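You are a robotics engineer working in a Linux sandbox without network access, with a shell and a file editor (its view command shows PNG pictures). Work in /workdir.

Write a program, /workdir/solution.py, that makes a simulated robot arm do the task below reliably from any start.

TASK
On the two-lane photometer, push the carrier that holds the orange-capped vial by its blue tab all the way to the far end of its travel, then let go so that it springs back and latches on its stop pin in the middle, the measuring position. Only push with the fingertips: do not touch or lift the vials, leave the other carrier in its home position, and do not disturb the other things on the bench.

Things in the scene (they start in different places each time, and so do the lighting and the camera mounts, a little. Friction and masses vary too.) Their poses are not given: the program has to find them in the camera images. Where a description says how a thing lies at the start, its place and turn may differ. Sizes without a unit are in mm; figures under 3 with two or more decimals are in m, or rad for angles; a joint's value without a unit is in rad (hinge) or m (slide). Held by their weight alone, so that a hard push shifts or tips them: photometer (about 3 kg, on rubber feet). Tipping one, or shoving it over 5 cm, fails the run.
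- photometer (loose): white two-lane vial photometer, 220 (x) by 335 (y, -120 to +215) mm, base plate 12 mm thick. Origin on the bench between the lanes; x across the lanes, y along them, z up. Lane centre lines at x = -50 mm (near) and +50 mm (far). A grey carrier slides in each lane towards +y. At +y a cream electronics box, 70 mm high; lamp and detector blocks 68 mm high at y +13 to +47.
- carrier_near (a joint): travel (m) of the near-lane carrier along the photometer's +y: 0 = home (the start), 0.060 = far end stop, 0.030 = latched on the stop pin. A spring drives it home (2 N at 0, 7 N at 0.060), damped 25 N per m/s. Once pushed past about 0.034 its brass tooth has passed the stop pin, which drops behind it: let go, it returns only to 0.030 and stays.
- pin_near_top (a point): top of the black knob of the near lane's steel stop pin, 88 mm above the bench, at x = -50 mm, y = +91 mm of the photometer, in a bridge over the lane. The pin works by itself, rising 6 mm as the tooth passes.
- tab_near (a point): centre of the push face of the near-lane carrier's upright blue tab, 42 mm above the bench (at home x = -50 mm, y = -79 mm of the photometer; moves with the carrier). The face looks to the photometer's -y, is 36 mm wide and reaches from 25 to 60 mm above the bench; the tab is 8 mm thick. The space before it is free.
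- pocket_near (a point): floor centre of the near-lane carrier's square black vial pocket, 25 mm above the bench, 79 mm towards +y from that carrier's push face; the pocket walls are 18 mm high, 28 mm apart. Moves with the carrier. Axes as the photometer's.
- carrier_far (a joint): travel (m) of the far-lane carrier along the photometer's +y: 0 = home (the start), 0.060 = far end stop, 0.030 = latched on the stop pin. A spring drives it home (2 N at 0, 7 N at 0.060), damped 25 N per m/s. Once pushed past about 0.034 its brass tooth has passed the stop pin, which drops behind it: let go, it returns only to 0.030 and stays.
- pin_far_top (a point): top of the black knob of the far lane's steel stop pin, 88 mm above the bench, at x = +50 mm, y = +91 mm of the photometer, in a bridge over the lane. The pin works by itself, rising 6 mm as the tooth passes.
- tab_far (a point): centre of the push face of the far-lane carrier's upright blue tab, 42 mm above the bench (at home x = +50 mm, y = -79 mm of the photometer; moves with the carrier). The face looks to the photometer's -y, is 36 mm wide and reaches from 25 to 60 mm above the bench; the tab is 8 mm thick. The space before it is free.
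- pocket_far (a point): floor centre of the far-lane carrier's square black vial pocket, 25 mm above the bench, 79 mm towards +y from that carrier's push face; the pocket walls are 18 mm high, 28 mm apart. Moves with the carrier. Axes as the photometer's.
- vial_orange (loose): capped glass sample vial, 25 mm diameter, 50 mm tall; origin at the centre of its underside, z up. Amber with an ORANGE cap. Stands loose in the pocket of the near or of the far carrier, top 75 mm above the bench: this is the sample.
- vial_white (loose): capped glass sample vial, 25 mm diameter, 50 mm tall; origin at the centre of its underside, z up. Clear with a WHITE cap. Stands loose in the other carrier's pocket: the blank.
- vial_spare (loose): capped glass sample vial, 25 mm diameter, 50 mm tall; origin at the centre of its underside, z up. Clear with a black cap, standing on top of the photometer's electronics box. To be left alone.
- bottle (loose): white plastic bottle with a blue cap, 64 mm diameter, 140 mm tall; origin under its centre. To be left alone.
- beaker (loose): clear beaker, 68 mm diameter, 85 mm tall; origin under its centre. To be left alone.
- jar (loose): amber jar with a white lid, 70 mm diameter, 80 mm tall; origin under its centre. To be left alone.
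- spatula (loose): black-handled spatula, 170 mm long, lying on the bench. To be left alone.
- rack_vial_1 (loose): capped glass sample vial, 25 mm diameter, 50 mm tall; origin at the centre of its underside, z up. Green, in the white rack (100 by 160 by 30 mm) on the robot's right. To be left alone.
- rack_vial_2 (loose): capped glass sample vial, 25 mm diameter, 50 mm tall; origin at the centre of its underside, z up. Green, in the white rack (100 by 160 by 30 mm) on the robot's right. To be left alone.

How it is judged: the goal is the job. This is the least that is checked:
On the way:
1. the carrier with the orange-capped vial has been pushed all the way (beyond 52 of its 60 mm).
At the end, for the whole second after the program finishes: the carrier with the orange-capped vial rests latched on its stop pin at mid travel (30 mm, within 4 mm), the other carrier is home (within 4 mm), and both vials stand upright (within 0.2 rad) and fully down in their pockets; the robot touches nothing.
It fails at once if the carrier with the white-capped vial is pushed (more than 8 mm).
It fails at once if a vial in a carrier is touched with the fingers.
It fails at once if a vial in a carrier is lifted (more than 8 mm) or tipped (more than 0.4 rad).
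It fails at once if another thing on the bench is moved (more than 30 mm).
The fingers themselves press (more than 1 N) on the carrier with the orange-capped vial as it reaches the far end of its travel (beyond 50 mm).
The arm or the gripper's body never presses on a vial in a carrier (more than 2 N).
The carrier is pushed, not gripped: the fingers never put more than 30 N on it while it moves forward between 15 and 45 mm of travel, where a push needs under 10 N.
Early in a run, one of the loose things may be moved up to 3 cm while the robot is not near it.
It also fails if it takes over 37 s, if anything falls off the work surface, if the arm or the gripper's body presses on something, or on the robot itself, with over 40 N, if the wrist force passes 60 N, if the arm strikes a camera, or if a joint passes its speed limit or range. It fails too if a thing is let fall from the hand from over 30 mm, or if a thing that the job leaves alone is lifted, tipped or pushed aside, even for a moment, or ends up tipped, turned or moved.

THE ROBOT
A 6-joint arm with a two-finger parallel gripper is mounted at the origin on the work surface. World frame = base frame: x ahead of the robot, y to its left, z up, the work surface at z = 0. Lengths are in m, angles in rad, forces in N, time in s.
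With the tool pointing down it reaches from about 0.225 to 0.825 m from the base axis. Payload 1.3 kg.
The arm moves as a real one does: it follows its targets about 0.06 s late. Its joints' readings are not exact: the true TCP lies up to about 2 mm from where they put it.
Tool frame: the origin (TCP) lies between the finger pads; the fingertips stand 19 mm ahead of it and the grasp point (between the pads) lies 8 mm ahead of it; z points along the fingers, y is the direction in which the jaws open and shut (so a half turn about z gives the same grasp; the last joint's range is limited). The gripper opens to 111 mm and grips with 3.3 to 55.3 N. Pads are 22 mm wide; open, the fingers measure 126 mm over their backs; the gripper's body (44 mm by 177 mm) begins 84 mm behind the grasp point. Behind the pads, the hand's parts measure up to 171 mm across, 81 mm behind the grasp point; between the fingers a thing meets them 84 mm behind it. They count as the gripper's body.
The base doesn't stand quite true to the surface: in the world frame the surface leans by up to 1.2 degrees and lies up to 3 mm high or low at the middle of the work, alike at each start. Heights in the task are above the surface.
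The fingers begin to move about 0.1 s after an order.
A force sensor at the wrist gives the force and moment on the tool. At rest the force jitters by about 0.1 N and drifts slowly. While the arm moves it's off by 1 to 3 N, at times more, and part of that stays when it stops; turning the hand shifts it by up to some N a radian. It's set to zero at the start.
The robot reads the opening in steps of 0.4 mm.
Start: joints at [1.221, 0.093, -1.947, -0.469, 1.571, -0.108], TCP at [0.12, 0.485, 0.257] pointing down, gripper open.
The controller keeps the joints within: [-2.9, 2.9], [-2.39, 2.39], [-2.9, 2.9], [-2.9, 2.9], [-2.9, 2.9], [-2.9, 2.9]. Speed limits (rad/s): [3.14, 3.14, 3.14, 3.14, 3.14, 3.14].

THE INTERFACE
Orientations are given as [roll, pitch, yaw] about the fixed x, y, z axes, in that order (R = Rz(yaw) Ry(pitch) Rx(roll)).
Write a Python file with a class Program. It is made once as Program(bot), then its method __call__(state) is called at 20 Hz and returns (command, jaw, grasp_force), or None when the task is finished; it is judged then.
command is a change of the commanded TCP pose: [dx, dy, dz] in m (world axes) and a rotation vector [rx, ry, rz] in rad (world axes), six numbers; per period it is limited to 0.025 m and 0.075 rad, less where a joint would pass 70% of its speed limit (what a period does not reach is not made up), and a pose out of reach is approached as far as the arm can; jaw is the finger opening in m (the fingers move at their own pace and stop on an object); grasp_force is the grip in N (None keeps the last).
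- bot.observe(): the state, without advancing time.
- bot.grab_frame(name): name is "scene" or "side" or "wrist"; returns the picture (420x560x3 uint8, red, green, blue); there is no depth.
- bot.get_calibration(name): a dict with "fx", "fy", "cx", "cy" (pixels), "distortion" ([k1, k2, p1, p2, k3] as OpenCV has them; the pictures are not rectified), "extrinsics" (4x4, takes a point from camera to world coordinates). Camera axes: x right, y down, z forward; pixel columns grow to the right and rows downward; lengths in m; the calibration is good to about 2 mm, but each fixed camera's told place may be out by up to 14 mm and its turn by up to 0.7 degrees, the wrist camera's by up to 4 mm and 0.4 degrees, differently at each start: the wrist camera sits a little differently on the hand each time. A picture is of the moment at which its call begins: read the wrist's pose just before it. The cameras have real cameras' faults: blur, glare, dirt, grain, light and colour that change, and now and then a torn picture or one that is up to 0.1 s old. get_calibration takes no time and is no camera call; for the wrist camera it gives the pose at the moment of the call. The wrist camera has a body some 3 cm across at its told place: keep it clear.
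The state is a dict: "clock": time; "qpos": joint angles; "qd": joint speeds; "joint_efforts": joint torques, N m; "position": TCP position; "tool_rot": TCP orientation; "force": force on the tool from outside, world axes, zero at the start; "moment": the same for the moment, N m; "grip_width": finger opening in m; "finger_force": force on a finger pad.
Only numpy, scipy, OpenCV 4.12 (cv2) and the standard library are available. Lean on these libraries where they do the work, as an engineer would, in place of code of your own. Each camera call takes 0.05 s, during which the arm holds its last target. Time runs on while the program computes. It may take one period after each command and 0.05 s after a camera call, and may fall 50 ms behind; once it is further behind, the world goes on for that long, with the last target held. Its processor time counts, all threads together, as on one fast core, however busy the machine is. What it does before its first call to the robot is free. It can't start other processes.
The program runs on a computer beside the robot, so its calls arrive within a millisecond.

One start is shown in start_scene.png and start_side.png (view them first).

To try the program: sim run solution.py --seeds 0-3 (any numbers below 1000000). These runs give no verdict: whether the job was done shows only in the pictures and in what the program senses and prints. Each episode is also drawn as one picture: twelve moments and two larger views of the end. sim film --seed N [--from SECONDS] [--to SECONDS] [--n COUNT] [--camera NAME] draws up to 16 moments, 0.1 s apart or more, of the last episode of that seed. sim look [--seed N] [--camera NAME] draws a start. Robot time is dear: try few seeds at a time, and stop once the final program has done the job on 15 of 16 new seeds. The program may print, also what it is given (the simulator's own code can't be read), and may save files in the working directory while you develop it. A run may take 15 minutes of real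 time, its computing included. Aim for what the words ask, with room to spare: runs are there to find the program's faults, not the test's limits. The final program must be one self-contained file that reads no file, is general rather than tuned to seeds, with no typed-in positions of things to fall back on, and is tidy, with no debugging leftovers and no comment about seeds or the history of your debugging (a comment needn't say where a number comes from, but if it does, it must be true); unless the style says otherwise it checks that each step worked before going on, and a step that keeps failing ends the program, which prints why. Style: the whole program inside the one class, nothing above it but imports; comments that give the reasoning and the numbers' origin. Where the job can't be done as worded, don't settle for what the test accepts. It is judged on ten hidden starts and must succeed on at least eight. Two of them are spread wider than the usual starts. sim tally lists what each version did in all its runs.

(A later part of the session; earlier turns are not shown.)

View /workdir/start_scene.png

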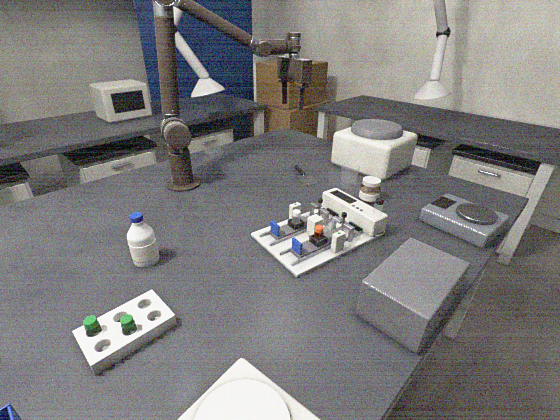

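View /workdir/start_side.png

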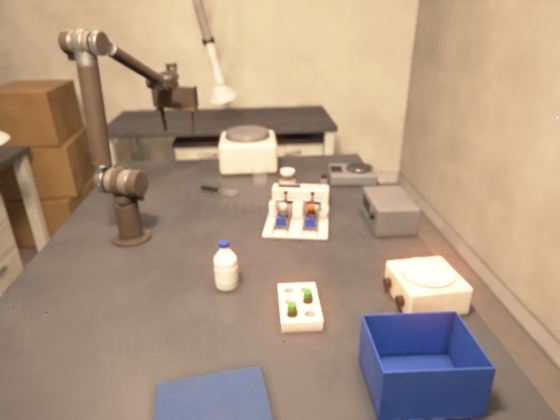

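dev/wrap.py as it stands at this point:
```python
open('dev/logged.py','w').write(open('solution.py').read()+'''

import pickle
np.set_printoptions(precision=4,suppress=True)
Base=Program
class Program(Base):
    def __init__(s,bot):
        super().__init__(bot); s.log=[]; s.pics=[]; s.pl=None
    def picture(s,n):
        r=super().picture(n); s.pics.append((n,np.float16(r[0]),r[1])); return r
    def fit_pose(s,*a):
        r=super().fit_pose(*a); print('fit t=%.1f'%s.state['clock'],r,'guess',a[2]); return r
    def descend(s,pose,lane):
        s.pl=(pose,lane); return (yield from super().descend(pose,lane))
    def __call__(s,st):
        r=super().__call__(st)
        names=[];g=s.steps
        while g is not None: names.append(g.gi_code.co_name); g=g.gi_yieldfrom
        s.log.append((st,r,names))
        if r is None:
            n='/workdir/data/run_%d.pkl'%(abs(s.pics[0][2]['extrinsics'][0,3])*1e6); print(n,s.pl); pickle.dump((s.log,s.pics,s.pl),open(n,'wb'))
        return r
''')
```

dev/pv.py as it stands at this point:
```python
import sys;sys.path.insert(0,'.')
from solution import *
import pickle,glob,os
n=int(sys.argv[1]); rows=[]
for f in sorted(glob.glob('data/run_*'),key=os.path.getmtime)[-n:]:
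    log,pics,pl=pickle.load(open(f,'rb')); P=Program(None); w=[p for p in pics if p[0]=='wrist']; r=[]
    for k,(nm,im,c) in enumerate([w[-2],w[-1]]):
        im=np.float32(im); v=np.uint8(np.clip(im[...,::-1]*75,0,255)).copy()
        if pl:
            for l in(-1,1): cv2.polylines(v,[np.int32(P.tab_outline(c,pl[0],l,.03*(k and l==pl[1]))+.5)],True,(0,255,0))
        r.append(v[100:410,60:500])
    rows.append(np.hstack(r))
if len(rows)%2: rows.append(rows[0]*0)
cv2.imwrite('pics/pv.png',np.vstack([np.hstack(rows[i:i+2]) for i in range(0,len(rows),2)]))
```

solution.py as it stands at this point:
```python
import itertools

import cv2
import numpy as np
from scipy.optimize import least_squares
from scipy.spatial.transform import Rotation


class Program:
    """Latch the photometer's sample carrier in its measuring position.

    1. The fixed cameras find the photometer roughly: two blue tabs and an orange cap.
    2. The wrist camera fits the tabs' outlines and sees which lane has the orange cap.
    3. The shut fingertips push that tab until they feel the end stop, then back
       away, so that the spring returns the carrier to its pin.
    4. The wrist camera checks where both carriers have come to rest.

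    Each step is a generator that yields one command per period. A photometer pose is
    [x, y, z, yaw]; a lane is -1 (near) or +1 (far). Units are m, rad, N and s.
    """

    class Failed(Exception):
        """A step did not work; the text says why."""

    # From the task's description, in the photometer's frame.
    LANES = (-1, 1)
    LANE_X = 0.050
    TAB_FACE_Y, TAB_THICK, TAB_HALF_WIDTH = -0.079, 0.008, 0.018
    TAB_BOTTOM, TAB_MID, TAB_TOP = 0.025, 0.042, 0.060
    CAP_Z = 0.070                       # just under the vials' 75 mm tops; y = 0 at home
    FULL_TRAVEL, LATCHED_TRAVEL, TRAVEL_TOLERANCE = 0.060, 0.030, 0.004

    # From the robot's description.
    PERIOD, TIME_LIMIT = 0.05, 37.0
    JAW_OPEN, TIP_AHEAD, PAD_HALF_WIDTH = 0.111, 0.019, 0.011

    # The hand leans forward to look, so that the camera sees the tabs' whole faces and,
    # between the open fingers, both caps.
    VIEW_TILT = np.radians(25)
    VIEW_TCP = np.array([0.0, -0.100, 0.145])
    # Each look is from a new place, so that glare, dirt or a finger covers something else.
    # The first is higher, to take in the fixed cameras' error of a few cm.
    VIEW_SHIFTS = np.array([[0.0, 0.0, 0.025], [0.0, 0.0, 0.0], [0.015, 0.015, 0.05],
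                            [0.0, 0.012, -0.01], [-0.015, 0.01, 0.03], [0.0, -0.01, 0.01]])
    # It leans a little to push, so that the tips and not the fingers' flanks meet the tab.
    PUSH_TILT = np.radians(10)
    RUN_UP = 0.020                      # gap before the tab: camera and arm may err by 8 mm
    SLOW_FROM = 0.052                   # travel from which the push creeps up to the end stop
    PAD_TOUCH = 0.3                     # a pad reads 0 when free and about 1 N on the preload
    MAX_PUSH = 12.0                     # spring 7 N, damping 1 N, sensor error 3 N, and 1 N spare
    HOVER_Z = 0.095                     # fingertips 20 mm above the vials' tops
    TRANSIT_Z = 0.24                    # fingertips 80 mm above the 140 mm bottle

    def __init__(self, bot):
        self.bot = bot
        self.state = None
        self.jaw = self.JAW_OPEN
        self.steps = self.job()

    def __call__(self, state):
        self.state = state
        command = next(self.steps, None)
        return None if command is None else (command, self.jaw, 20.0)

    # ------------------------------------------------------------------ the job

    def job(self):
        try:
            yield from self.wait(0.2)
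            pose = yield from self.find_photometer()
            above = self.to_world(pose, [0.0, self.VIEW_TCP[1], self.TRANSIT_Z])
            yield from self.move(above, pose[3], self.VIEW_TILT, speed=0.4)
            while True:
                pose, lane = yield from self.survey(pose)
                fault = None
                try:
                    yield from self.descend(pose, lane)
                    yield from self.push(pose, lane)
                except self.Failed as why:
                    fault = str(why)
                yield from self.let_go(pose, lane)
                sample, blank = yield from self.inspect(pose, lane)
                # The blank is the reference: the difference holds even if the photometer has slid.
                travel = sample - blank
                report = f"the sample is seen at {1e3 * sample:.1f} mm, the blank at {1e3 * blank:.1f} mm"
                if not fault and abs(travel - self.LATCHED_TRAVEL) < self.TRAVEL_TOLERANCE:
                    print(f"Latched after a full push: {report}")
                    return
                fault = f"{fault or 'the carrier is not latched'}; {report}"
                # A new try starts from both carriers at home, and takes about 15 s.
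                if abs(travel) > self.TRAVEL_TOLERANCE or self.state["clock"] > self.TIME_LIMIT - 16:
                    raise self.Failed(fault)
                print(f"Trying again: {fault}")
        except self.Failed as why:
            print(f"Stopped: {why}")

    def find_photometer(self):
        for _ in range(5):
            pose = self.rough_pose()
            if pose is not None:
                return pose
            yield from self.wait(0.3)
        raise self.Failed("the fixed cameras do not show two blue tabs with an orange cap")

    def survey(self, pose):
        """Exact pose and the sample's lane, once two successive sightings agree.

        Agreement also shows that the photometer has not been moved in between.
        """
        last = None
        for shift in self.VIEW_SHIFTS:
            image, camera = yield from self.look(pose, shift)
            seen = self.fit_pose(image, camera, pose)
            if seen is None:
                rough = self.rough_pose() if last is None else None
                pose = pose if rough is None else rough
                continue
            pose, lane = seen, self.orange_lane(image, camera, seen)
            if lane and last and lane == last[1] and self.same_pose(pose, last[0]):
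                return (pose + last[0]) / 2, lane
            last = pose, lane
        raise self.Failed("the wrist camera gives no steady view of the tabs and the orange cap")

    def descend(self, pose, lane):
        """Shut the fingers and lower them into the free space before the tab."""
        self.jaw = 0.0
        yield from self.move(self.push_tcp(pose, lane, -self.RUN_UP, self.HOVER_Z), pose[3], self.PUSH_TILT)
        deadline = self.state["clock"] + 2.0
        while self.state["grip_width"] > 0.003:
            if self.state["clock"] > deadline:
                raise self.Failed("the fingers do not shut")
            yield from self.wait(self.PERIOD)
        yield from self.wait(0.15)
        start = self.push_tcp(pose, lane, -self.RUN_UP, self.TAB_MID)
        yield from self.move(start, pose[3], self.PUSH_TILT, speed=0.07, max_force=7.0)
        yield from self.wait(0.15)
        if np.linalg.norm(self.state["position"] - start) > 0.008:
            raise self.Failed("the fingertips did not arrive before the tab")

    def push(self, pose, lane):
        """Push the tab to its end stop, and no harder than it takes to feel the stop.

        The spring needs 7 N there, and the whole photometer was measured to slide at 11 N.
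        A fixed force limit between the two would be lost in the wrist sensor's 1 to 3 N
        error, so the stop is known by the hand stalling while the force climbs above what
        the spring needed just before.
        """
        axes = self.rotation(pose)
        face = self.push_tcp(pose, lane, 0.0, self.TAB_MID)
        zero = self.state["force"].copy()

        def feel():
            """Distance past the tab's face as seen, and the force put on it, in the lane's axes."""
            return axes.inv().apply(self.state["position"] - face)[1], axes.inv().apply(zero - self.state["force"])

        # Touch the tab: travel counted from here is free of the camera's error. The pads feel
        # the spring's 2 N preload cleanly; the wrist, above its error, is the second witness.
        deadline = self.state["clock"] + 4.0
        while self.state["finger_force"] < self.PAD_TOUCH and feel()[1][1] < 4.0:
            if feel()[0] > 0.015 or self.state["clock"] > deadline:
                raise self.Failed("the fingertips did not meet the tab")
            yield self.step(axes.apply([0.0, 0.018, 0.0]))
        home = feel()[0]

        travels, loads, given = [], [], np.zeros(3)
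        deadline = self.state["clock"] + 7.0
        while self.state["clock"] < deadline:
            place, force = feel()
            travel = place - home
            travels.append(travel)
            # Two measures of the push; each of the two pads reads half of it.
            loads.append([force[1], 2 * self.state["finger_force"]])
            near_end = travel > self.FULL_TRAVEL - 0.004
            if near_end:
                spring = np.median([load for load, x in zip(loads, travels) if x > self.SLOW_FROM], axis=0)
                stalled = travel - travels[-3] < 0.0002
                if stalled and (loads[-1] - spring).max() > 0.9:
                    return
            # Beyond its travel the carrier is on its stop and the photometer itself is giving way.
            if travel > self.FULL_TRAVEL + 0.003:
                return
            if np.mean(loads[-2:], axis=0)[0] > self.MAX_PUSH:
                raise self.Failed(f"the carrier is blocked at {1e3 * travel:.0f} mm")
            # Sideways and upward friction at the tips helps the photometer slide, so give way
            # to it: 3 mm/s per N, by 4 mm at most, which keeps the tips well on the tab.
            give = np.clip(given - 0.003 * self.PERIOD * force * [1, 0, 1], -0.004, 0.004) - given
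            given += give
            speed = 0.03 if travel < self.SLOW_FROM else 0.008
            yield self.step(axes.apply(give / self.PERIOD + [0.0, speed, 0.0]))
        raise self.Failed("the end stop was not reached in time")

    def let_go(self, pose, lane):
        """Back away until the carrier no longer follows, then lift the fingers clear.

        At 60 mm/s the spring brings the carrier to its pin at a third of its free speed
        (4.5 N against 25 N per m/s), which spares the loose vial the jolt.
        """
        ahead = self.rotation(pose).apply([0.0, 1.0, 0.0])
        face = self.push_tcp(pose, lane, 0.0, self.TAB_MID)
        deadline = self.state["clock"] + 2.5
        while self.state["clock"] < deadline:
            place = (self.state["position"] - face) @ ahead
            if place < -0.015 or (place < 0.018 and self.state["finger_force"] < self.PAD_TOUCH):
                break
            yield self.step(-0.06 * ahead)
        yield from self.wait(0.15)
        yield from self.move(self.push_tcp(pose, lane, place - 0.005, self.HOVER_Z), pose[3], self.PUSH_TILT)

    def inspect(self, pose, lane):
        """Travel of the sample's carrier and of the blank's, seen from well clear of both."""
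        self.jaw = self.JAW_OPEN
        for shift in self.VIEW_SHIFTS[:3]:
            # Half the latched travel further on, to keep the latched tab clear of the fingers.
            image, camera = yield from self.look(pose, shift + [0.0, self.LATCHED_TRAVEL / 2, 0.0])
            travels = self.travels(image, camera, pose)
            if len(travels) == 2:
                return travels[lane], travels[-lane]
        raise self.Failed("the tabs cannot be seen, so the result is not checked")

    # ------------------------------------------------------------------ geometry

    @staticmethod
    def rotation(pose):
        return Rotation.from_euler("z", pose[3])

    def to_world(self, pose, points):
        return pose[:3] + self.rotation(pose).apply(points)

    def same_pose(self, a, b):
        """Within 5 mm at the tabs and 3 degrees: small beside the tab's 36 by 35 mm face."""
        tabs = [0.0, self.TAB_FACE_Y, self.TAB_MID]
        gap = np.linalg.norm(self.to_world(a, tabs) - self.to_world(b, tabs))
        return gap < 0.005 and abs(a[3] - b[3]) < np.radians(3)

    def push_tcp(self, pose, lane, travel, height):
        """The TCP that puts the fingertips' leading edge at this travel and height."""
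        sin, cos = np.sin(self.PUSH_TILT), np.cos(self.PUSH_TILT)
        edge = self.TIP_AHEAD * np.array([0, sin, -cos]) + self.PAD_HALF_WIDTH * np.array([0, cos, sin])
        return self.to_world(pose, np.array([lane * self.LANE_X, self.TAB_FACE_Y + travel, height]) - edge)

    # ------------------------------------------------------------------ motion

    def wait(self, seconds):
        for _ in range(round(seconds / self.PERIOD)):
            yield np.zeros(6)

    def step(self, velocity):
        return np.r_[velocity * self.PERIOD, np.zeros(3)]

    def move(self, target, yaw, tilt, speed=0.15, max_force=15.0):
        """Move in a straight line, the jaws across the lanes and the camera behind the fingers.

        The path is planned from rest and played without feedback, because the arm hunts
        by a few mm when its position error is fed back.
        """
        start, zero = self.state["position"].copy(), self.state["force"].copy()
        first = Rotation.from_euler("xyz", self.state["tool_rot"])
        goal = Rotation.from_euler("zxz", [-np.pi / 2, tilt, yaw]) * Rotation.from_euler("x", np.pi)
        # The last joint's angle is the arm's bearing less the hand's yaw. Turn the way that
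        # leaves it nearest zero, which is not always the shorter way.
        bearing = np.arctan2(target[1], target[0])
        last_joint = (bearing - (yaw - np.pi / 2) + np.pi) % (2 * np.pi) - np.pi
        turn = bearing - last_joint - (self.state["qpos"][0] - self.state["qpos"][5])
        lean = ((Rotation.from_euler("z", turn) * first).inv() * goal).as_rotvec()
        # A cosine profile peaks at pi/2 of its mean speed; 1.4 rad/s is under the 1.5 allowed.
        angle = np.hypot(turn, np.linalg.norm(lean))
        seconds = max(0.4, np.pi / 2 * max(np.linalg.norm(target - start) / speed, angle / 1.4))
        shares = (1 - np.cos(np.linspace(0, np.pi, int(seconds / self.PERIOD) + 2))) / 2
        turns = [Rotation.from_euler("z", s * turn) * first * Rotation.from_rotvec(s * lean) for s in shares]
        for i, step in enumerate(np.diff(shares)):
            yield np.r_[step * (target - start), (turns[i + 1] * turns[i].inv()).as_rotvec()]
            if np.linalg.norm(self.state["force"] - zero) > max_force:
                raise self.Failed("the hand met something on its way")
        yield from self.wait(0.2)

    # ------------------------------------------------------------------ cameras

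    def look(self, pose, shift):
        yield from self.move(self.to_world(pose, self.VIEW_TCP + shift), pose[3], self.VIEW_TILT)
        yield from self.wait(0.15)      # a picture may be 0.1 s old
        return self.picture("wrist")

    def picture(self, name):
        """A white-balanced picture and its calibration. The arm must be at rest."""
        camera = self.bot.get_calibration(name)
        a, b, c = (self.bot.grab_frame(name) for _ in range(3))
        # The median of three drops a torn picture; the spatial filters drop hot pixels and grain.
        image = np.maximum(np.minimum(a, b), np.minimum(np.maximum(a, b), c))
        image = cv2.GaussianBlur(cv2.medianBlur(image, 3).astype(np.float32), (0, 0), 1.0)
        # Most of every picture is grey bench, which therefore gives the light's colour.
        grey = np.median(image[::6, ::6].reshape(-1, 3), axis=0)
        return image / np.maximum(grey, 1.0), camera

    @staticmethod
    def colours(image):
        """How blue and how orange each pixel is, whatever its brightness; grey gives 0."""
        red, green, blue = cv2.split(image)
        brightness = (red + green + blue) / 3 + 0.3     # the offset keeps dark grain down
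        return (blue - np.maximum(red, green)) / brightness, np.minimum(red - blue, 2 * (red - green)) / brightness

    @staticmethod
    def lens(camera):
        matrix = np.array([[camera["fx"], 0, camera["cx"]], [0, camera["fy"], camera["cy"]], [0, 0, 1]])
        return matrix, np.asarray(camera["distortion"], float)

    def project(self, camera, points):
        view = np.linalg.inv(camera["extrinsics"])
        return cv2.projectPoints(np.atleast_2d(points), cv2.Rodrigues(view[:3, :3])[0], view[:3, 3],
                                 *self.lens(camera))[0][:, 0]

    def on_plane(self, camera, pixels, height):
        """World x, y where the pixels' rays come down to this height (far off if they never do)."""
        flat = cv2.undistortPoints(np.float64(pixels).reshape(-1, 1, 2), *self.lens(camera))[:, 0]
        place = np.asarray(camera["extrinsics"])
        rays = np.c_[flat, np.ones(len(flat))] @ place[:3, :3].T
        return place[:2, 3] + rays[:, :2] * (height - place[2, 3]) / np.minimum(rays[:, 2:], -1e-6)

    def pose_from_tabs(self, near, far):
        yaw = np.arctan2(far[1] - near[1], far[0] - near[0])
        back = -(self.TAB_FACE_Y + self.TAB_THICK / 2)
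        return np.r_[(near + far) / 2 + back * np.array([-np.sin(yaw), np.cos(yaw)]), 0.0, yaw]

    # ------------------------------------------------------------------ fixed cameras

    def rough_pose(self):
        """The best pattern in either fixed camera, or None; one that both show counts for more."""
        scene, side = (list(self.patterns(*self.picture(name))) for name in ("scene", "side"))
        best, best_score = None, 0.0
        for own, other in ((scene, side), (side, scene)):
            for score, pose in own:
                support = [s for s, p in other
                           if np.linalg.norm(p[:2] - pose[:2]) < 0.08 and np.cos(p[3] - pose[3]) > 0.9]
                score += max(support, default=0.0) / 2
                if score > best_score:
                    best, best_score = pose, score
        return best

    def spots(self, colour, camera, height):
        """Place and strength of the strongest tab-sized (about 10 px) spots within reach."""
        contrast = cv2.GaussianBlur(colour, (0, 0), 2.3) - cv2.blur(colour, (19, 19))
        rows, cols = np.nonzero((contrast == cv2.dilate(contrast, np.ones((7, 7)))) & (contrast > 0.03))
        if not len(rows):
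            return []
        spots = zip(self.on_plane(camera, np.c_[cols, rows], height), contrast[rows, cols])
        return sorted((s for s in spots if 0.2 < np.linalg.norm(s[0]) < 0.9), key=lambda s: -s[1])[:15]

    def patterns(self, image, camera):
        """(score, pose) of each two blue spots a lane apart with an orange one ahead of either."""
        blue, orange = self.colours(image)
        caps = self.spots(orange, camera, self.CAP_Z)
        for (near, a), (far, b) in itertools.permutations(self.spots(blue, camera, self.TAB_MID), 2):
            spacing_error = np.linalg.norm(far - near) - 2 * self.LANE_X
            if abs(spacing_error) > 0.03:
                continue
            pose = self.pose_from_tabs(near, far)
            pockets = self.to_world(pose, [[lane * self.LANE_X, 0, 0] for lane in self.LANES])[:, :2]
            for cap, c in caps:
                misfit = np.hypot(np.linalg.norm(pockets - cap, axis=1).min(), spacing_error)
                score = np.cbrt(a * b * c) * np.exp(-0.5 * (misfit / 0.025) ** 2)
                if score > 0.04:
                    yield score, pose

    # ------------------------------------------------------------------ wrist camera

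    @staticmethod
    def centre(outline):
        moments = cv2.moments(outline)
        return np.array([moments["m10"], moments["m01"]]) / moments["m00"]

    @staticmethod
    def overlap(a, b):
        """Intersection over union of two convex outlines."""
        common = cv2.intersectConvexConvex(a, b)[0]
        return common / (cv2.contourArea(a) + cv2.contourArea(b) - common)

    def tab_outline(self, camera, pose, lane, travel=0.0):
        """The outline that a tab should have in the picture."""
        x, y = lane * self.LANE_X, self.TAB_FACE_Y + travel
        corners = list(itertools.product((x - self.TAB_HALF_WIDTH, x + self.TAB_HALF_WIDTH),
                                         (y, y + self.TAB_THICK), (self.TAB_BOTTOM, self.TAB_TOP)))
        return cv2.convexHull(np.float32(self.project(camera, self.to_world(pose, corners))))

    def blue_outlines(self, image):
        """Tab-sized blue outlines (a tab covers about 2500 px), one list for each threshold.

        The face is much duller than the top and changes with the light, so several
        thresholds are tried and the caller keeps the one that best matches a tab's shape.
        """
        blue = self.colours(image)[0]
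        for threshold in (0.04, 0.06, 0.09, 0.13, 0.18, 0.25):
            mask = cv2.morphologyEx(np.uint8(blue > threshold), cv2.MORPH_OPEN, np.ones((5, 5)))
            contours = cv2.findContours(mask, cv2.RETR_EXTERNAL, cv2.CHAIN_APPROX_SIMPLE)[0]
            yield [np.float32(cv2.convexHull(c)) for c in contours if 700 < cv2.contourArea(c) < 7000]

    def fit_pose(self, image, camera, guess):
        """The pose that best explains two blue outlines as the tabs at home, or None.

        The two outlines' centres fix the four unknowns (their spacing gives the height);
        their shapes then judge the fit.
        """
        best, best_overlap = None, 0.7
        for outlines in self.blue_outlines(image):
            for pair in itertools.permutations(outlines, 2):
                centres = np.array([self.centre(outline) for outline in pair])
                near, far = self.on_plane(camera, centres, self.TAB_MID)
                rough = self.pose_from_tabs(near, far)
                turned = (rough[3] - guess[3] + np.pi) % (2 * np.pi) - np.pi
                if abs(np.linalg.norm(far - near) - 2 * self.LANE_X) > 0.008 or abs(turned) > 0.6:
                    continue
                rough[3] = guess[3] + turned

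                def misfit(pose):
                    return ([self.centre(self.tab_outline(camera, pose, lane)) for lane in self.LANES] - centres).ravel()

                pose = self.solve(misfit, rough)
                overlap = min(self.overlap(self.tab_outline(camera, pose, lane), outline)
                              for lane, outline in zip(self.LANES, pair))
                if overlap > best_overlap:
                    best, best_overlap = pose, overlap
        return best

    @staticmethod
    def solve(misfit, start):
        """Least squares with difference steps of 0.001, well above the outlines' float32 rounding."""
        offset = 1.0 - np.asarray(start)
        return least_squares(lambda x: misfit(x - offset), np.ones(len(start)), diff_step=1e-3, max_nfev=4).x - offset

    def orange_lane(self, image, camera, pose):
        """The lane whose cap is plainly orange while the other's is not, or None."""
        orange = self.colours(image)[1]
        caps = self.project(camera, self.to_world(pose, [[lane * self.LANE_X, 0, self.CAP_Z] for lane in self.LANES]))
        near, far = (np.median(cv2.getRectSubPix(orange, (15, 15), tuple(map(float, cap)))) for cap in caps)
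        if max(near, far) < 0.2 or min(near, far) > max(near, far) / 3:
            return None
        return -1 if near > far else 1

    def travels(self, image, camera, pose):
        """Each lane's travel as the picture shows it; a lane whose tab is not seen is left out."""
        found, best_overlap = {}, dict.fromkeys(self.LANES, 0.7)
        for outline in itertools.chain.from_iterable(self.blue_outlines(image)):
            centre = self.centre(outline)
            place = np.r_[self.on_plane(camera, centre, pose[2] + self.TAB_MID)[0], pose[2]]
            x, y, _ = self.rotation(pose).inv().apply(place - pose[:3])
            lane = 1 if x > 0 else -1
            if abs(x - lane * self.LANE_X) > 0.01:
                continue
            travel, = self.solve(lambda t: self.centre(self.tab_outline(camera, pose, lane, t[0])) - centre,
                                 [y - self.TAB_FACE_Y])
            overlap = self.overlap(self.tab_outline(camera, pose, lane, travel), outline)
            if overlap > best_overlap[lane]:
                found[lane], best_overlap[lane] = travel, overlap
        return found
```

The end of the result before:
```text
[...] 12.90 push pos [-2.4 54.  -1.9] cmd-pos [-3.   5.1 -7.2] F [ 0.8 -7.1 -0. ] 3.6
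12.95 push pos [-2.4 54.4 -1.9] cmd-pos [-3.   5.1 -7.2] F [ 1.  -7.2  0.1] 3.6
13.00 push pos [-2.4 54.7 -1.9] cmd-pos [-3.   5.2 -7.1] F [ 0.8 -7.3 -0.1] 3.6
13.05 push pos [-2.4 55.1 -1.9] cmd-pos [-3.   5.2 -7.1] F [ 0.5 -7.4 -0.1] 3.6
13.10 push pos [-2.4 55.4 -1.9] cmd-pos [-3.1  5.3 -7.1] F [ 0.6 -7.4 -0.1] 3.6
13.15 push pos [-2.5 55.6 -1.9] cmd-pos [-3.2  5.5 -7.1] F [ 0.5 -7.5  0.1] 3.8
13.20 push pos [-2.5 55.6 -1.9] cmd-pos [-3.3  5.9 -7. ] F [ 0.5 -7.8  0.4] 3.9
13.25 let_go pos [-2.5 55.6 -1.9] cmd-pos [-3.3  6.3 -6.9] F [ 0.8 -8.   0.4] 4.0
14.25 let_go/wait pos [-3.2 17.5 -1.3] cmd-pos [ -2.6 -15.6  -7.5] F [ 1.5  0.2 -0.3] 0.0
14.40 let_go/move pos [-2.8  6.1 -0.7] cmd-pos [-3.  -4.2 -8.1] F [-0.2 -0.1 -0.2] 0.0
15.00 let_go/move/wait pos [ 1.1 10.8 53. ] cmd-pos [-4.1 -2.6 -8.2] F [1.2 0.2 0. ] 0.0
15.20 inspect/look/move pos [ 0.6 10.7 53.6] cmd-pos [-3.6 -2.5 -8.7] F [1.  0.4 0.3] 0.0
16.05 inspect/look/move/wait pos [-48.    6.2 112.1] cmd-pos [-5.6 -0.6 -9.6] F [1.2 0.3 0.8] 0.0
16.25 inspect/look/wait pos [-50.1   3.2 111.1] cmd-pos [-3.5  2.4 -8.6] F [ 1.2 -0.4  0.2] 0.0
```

```bash
cd /workdir; python3 - <<'E'
s=open('solution.py').read()
s=s.replace('''        home = feel()[0]
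''','''        home = feel()[0]
        if home < -0.014:
            raise self.Failed("the fingertips met something well before the tab")
''')
open('solution.py','w').write(s)
E
cat > dev/sm.py <<'E'
import sys;sys.path.insert(0,'.')
from solution import *
import pickle,glob,os
np.set_printoptions(precision=1,suppress=True,linewidth=170)
for f in sorted(glob.glob('data/run_*'),key=os.path.getmtime)[-int(sys.argv[1]):]:
    log,pics,(pose,lane)=pickle.load(open(f,'rb')); P=Program(None); R=P.rotation(pose).inv(); face=P.push_tcp(pose,lane,0,.042)
    L=[l for l in log if len(l[2])>1 and l[2][1] in('push','let_go')]
    X=np.array([R.apply(l[0]['position']-face)*1e3 for l in L]); F=np.array([R.apply(l[0]['force']-L[0][0]['force']) for l in L]); pad=np.array([l[0]['finger_force'] for l in L])
    i=np.argmax(pad>.3); j=X[:,1].argmax(); k=np.nonzero(pad>.3)[0][-1]; e=[l[2][1] for l in L].index('let_go')
    print(f[9:],lane,'touch',X[i],'end',X[j],'stroke %.1f'%(X[j,1]-X[i,1]),'last dx',np.diff(X[e-3:e+3,1]).round(1),'Fend',F[e],'pad %.1f'%pad.max(),'lost at %.1f'%(X[k,1]-X[i,1]),'T %.1f'%log[-1][0]['clock'])
E
python3 dev/wrap.py; for s in 1 5 6 20 21; do sim run dev/logged.py --seeds $s; done; python3 dev/sm.py 6; python3 dev/pv.py 6
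```

View /workdir/pics/pv.png

```text
seed 1: ran (16.9 s)
  peaks (forces smoothed over 0.04 s; joint_speed as a share of its limit): {'wrist_N': 8.3, 'joint_speed': 0.26}
  printed:
    fit t=4.8 [ 0.4594  0.1765 -0.0002  0.3367] guess [0.4587 0.1633 0.     0.3517]
    fit t=5.8 [ 0.4594  0.1763 -0.0008  0.3351] guess [ 0.4594  0.1765 -0.0002  0.3367]
    Latched after a full push: the sample is seen at 30.1 mm, the blank at -0.8 mm
    /workdir/data/run_1057301.pkl (array([ 0.4594,  0.1764, -0.0005,  0.3359]), 1)
seed 1 drawn, picture: /workdir/pics/film_6_1.png
1 run
seed 5: ran (17.65 s)
  peaks (forces smoothed over 0.04 s; joint_speed as a share of its limit): {'wrist_N': 8.67, 'joint_speed': 0.22}
  printed:
    fit t=5.5 [ 0.5412  0.1716 -0.0019 -0.198 ] guess [ 0.5402  0.1689  0.     -0.2609]
    fit t=6.5 [ 0.5408  0.1705 -0.0006 -0.1998] guess [ 0.5412  0.1716 -0.0019 -0.198 ]
    Latched after a full push: the sample is seen at 29.8 mm, the blank at 0.8 mm
    /workdir/data/run_1061103.pkl (array([ 0.541 ,  0.171 , -0.0012, -0.1989]), -1)
seed 5 drawn, picture: /workdir/pics/film_7_5.png
1 run
seed 6: ran (17.55 s)
  peaks (forces smoothed over 0.04 s; joint_speed as a share of its limit): {'wrist_N': 8.23, 'joint_speed': 0.31}
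  printed:
    fit t=5.3 [ 0.6097 -0.0313  0.001  -0.1195] guess [ 0.5917 -0.0195  0.     -0.0788]
    fit t=6.2 [ 0.6098 -0.0314  0.0012 -0.1222] guess [ 0.6097 -0.0313  0.001  -0.1195]
    Latched after a full push: the sample is seen at 30.3 mm, the blank at 0.4 mm
    /workdir/data/run_1054729.pkl (array([ 0.6097, -0.0314,  0.0011, -0.1209]), -1)
seed 6 drawn, picture: /workdir/pics/film_8_6.png
1 run
seed 20: ran (17.15 s)
  peaks (forces smoothed over 0.04 s; joint_speed as a share of its limit): {'wrist_N': 8.33, 'joint_speed': 0.39}
  printed:
    fit t=5.2 [ 0.4772 -0.1054  0.0007 -0.001 ] guess [ 0.4818 -0.113   0.      0.05  ]
    fit t=6.1 [ 0.4771 -0.1056  0.0002 -0.0015] guess [ 0.4772 -0.1054  0.0007 -0.001 ]
    Latched after a full push: the sample is seen at 30.3 mm, the blank at 0.4 mm
    /workdir/data/run_1061205.pkl (array([ 0.4772, -0.1055,  0.0005, -0.0012]), -1)
seed 20 drawn, picture: /workdir/pics/film_9_20.png
1 run
seed 21: ran (17.8 s)
  peaks (forces smoothed over 0.04 s; joint_speed as a share of its limit): {'wrist_N': 8.93, 'joint_speed': 0.24}
  printed:
    fit t=5.7 [ 0.5983  0.1428  0.0018 -0.3523] guess [ 0.5793  0.1667  0.     -0.3753]
    fit t=6.6 [ 0.5983  0.1432  0.0021 -0.356 ] guess [ 0.5983  0.1428  0.0018 -0.3523]
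    Latched after a full push: the sample is seen at 29.1 mm, the blank at -0.9 mm
    /workdir/data/run_1049632.pkl (array([ 0.5983,  0.143 ,  0.0019, -0.3541]), -1)
seed 21 drawn, picture: /workdir/pics/film_10_21.png
1 run
1054238.pkl 1 touch [-0.5 -4.9 -1.8] end [-2.5 55.7 -1.9] stroke 60.6 last dx [ 0.2  0.   0.   0.  -0. ] Fend [-0.3 -7.6  0.7] pad 4.1 lost at 29.4 T 16.4
1057301.pkl 1 touch [ 0.1 -5.4 -1.2] end [-2.2 55.3 -0.1] stroke 60.7 last dx [ 0.1  0.   0.   0.  -0. ] Fend [-0.2 -8.8 -0.1] pad 4.2 lost at 30.0 T 15.4
1061103.pkl -1 touch [-0.5 -1.6 -0.1] end [-1.3 58.9  0.3] stroke 60.5 last dx [ 0.4  0.1  0.   0.  -0.1] Fend [-1.1 -8.4  1.1] pad 4.3 lost at 30.9 T 16.2
1054729.pkl -1 touch [-1.  -2.5 -1.3] end [-2.9 58.2 -0.9] stroke 60.6 last dx [ 0.2  0.   0.   0.  -0. ] Fend [-0.1 -8.6  0.1] pad 4.2 lost at 30.9 T 16.1
1061205.pkl -1 touch [ 0.1 -2.6  0.6] end [-2.2 58.2  2. ] stroke 60.7 last dx [ 0.3  0.   0.   0.  -0.1] Fend [ 0.1 -8.6 -0.6] pad 4.2 lost at 29.8 T 15.7
1049632.pkl -1 touch [-0.3 -1.3  0. ] end [-0.4 59.3  0.2] stroke 60.6 last dx [ 0.3  0.   0.   0.  -0. ] Fend [-1.1 -9.   1.5] pad 4.4 lost at 29.5 T 16.4
```

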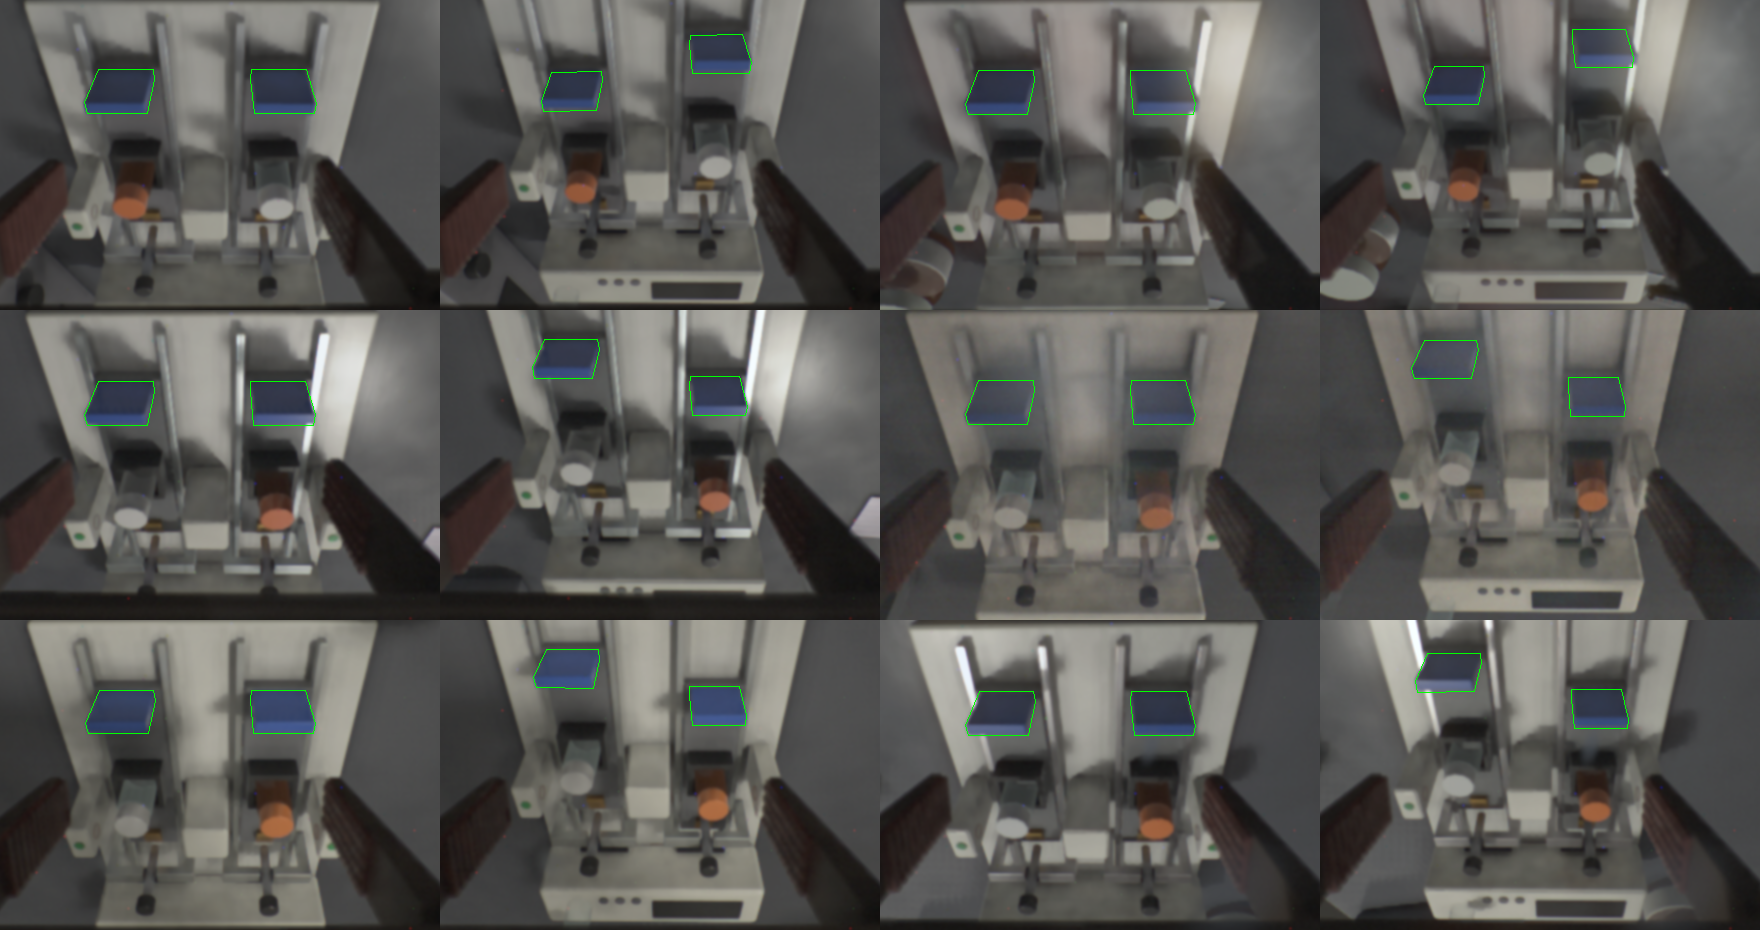

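```bash
cd /workdir; cat > dev/deg.py <<'E'
import sys;sys.path.insert(0,'.')
from solution import *
import pickle,glob,os
np.set_printoptions(precision=2,suppress=True,linewidth=170)
class B:
    def get_calibration(s,n): return s.c
    def grab_frame(s,n): return np.uint8(np.clip(s.im+rng.normal(0,s.n,s.im.shape),0,255))
rng=np.random.default_rng(0); b=B();P=Program(b)
yy,xx=np.mgrid[:420,:560]
def flare(im,col): return im+np.exp(-((xx-340)**2+(yy-200)**2)/2/70**2)[...,None]*col
D={'none':(lambda i:i,0),'noise':(lambda i:i,18),'dark':(lambda i:i*.3,5),'bright':(lambda i:i*2.2,3),'haze':(lambda i:i*.5+60,4),'blur':(lambda i:cv2.GaussianBlur(i,(0,0),3),3),'warmflare':(lambda i:flare(i,np.array([70,60,45])),3),'blueflare':(lambda i:flare(i,np.array([40,50,65])),3)}
for f in sorted(glob.glob('data/run_*'),key=os.path.getmtime)[-int(sys.argv[1]):]:
    log,pics,(pose,lane)=pickle.load(open(f,'rb')); w=[p for p in pics if p[0]=='wrist']
    im,c=np.float32(w[-2][1]),w[-2][2]
    print(f,'IoU by thr',np.array([min(max([P.overlap(P.tab_outline(c,pose,l),o) for o in os_]+[0]) for l in(-1,1)) for os_ in P.blue_outlines(im)]))
    for k,(fn,n) in D.items():
        b.c=c;b.im=fn(im*75);b.n=n; i2,_=P.picture('wrist'); p=P.fit_pose(i2,c,pose)
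        if p is None: print('   ',k,'NONE',end=';'); continue
        T=[lane*.05,-.079,.042]
        print('   ',k,'%.1f/%.1f'%(1e3*np.linalg.norm(P.to_world(p,T)-P.to_world(pose,T)),np.degrees(p[3]-pose[3])),{lane:'',None:'NOLANE',-lane:'WRONG'}[P.orange_lane(i2,c,p)],end=';')
    print()
E
python3 dev/deg.py 6
for s in $(seq 100 123); do p=$(sim look --seed $s --camera wrist | awk '{print $2}'); mv $p data/lw_$s.png; done; python3 -c "
import cv2,numpy as np
ims=[cv2.resize(cv2.imread(f'data/lw_{s}.png'),(320,240)) for s in range(100,124)]
cv2.imwrite('pics/m_w.png',np.vstack([np.hstack(ims[i:i+6]) for i in range(0,24,6)]))"
```

View /workdir/pics/m_w.png

```text
data/run_1054238.pkl IoU by thr [0.9  0.94 0.95 0.93 0.9  0.  ]
    none 0.9/0.0 ;    noise 0.9/-0.2 ;    dark 1.5/-0.2 ;    bright 0.9/0.1 ;    haze 1.4/-0.2 ;    blur 1.0/-0.1 ;    warmflare NONE;    blueflare 1.0/0.4 ;
data/run_1057301.pkl IoU by thr [0.89 0.87 0.84 0.7  0.   0.  ]
    none 0.3/-0.1 ;    noise 0.6/-0.3 ;    dark 1.0/0.5 ;    bright 5.5/0.3 ;    haze 2.2/-0.8 ;    blur 3.1/-0.3 ;    warmflare NONE;    blueflare 1.5/-0.0 ;
data/run_1061103.pkl IoU by thr [0.93 0.95 0.96 0.93 0.87 0.  ]
    none 0.7/0.0 ;    noise 0.5/-0.1 ;    dark 0.9/0.0 ;    bright 2.1/0.4 ;    haze 1.0/-0.1 ;    blur 0.7/0.1 ;    warmflare NONE;    blueflare 0.5/0.3 ;
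data/run_1054729.pkl IoU by thr [0.95 0.94 0.72 0.   0.   0.  ]
    none 0.4/-0.2 ;    noise 2.5/0.3 ;    dark 1.3/-0.4 ;    bright 1.5/0.2 ;    haze NONE;    blur 1.5/0.3 ;    warmflare NONE;    blueflare NONE;
data/run_1061205.pkl IoU by thr [0.94 0.96 0.97 0.97 0.9  0.87]
    none 0.2/-0.1 ;    noise 0.7/-0.1 ;    dark 0.3/-0.0 ;    bright 0.1/-0.0 NOLANE;    haze 0.3/-0.1 ;    blur 0.1/0.1 ;    warmflare 1.0/-0.2 ;    blueflare 0.4/-0.1 ;
data/run_1049632.pkl IoU by thr [0.92 0.95 0.92 0.86 0.66 0.  ]
    none 0.4/-0.1 ;    noise 0.9/-0.1 ;    dark 0.6/0.3 ;    bright 1.9/-0.4 ;    haze 0.7/0.1 ;    blur 1.1/-0.1 ;    warmflare NONE;    blueflare 0.4/0.2 ;
```

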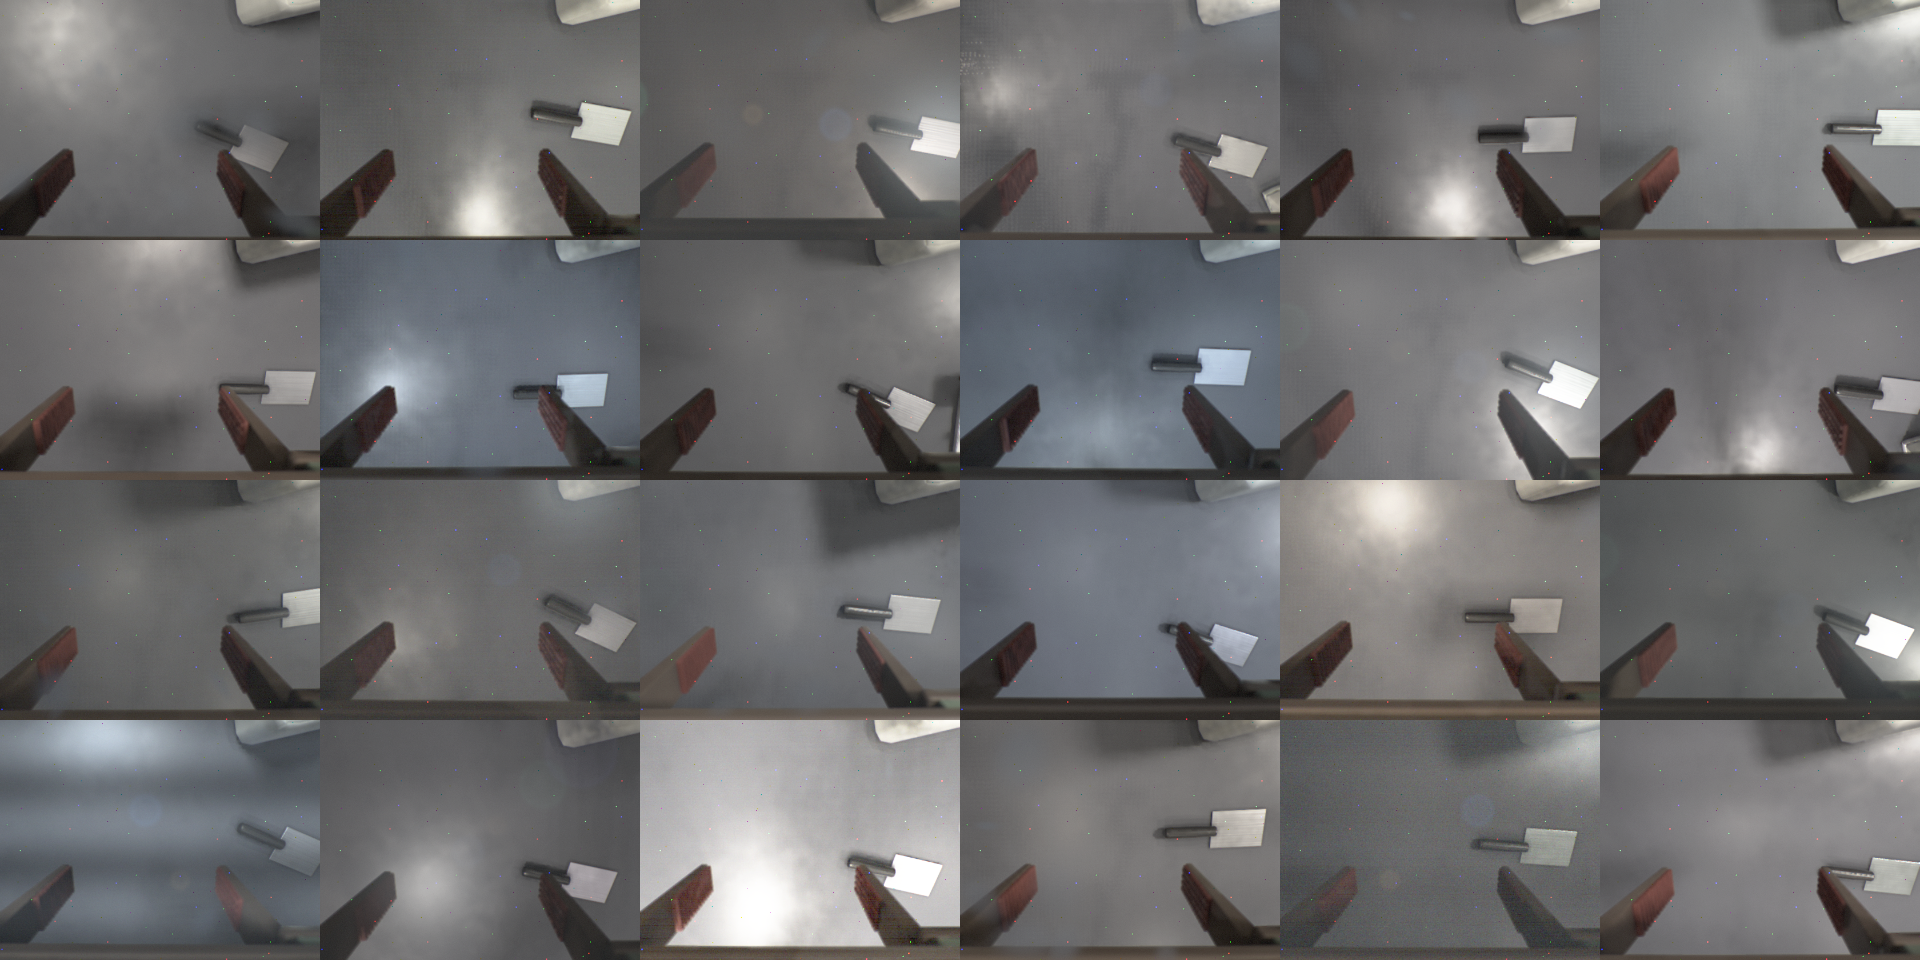

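```bash
cd /workdir; python3 - <<'E'
s=open('solution.py').read()
a=s.index("    def blue_outlines"); b=s.index("    @staticmethod\n    def solve")
s=s[:a]+'''    def find_tabs(self, image, camera, pose):
        """(outline, world x y) of each blue patch that has a tab's shape, the best match first.

        A tab's face is much duller than its top, and glare can tint one tab and not the
        other, so each patch keeps the threshold at which it looks most like a tab.
        """
        blue = self.colours(image)[0]
        tab_at_home = self.to_world(pose, [0.0, self.TAB_FACE_Y + self.TAB_THICK / 2, self.TAB_MID])
        patches = []
        for threshold in (-0.06, -0.04, -0.02, 0.0, 0.02, 0.04, 0.06, 0.09, 0.13, 0.18, 0.25):
            mask = cv2.morphologyEx(np.uint8(blue > threshold), cv2.MORPH_OPEN, np.ones((5, 5)))
            for contour in cv2.findContours(mask, cv2.RETR_LIST, cv2.CHAIN_APPROX_SIMPLE)[0]:
                x, y, width, height = cv2.boundingRect(contour)
                # A tab covers about 2500 px, and its top is plainly bluer than its edge.
                if not 700 < cv2.contourArea(contour) < 7000:
                    continue
                if np.percentile(blue[y:y + height, x:x + width], 95) < threshold + 0.05:
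                    continue
                outline = np.float32(cv2.convexHull(contour))
                place = self.on_plane(camera, self.centre(outline), tab_at_home[2])[0]
                model = self.tab_outline(camera, pose + np.r_[place - tab_at_home[:2], 0.0, 0.0], 0)
                patches.append((self.overlap(model, outline), outline, place))
        tabs = []
        for overlap, outline, place in sorted(patches, key=lambda patch: -patch[0]):
            if overlap > 0.72 and all(np.linalg.norm(place - other) > 0.025 for _, other in tabs):
                tabs.append((outline, place))
        return tabs

    def fit_pose(self, image, camera, guess):
        """The pose that explains two of the patches as the tabs at home, or None.

        The two centres fix the four unknowns; their spacing gives the height.
        """
        for (near, near_place), (far, far_place) in itertools.permutations(self.find_tabs(image, camera, guess), 2):
            rough = self.pose_from_tabs(near_place, far_place)
            turned = (rough[3] - guess[3] + np.pi) % (2 * np.pi) - np.pi
            # 6 mm of spacing is 15 mm of height, more than the bench and the camera can be out.
            if abs(np.linalg.norm(far_place - near_place) - 2 * self.LANE_X) > 0.006 or abs(turned) > 0.5:
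                continue
            rough[3] = guess[3] + turned
            seen = np.array([self.centre(near), self.centre(far)])
            return self.solve(
                lambda pose: ([self.centre(self.tab_outline(camera, pose, lane)) for lane in self.LANES] - seen).ravel(),
                rough)
        return None

'''+s[b:]
a=s.index("    def orange_lane")
s=s[:a]+'''    def orange_lane(self, image, camera, pose):
        """The lane whose cap is plainly orange while the other's is not, or None."""
        caps = self.project(camera, self.to_world(pose, [[lane * self.LANE_X, 0, self.CAP_Z] for lane in self.LANES]))
        patches = [cv2.getRectSubPix(image, (15, 15), tuple(map(float, cap))).reshape(-1, 3) for cap in caps]
        # Red less blue still tells the caps apart when overexposure turns the orange yellow.
        near, far = (np.median((rgb[:, 0] - rgb[:, 2]) / (rgb.mean(axis=1) + 0.3)) for rgb in patches)
        if abs(near - far) < 0.15 or min(near, far) > max(near, far) / 2:
            return None
        return -1 if near > far else 1

    def travels(self, image, camera, pose):
        """Each lane's travel as the picture shows it; a lane whose tab is not seen is left out."""
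        found = {}
        for outline, place in self.find_tabs(image, camera, pose):
            x, y, _ = self.rotation(pose).inv().apply(np.r_[place - pose[:2], 0.0])
            lane, rough = (1 if x > 0 else -1), y - self.TAB_FACE_Y - self.TAB_THICK / 2
            if lane in found or abs(x - lane * self.LANE_X) > 0.01 or not -0.01 < rough < self.FULL_TRAVEL + 0.01:
                continue
            seen = self.centre(outline)
            found[lane], = self.solve(lambda t: self.centre(self.tab_outline(camera, pose, lane, t[0])) - seen, [rough])
        return found
'''
s=s.replace('"""The outline that a tab should have in the picture."""','"""The outline that a tab should have in the picture (lane 0: midway between the lanes)."""')
open('solution.py','w').write(s)
d=open('dev/deg.py').read()
a=d.index("    print(f,'IoU"); b=d.index("    for k,(fn")
d=d[:a]+"    t=time.time();n=[len(P.find_tabs(np.float32(x[1]),x[2],pose)) for x in w];print(f,n,'%.2fs'%((time.time()-t)/len(w)),{k:round(v*1e3,1) for k,v in P.travels(np.float32(w[-1][1]),w[-1][2],pose).items()})\n"+d[b:]
open('dev/deg.py','w').write(d.replace("import pickle","import time,pickle"))
E
python3 dev/deg.py 6
```

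```text
data/run_1054238.pkl [2, 3, 3] 0.07s {1: np.float64(28.3), -1: np.float64(-1.0)}
    none 0.9/-0.0 ;    noise 0.9/-0.2 ;    dark 1.4/-0.0 ;    bright 0.8/0.0 ;    haze 1.4/-0.2 ;    blur 1.1/0.0 ;    warmflare 2.2/-0.5 ;    blueflare 1.0/0.4 ;
data/run_1057301.pkl [2, 2, 2] 0.05s {1: np.float64(30.1), -1: np.float64(-0.7)}
    none 0.7/0.2 ;    noise 0.1/-0.4 ;    dark 0.7/0.3 ;    bright 3.4/0.4 ;    haze 0.5/0.1 ;    blur 2.1/-0.0 ;    warmflare 2.4/-0.6 ;    blueflare 1.5/-0.0 ;
data/run_1061103.pkl [2, 3, 2] 0.07s {1: np.float64(0.8), -1: np.float64(30.1)}
    none 0.6/0.1 ;    noise 0.5/-0.1 ;    dark 1.1/0.1 ;    bright 1.9/0.4 ;    haze 1.0/-0.1 ;    blur 0.7/0.1 ;    warmflare 3.2/-0.9 ;    blueflare 0.7/0.1 ;
data/run_1054729.pkl [2, 2, 2] 0.08s {-1: np.float64(30.3), 1: np.float64(0.5)}
    none 0.2/-0.3 ;    noise 2.5/0.3 ;    dark 1.3/-0.4 ;    bright 0.3/-0.3 ;    haze 0.5/-0.2 ;    blur 1.7/-0.2 ;    warmflare 0.9/-0.0 ;    blueflare 0.8/0.1 ;
data/run_1061205.pkl [2, 2, 2] 0.06s {-1: np.float64(30.3), 1: np.float64(0.4)}
    none 0.4/-0.1 ;    noise 0.4/-0.1 ;    dark 0.2/-0.0 ;    bright 0.6/-0.1 ;    haze 0.3/-0.1 ;    blur 0.1/0.1 ;    warmflare 0.9/-0.3 ;    blueflare 0.5/-0.1 ;
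data/run_1049632.pkl [2, 2, 2] 0.06s {1: np.float64(-0.9), -1: np.float64(29.1)}
    none 0.7/-0.3 ;    noise 1.6/-0.3 ;    dark 0.5/0.2 ;    bright 1.8/-0.3 ;    haze 0.7/-0.1 ;    blur 1.4/-0.3 ;    warmflare 1.0/-0.4 ;    blueflare 1.1/-0.1 ;
```

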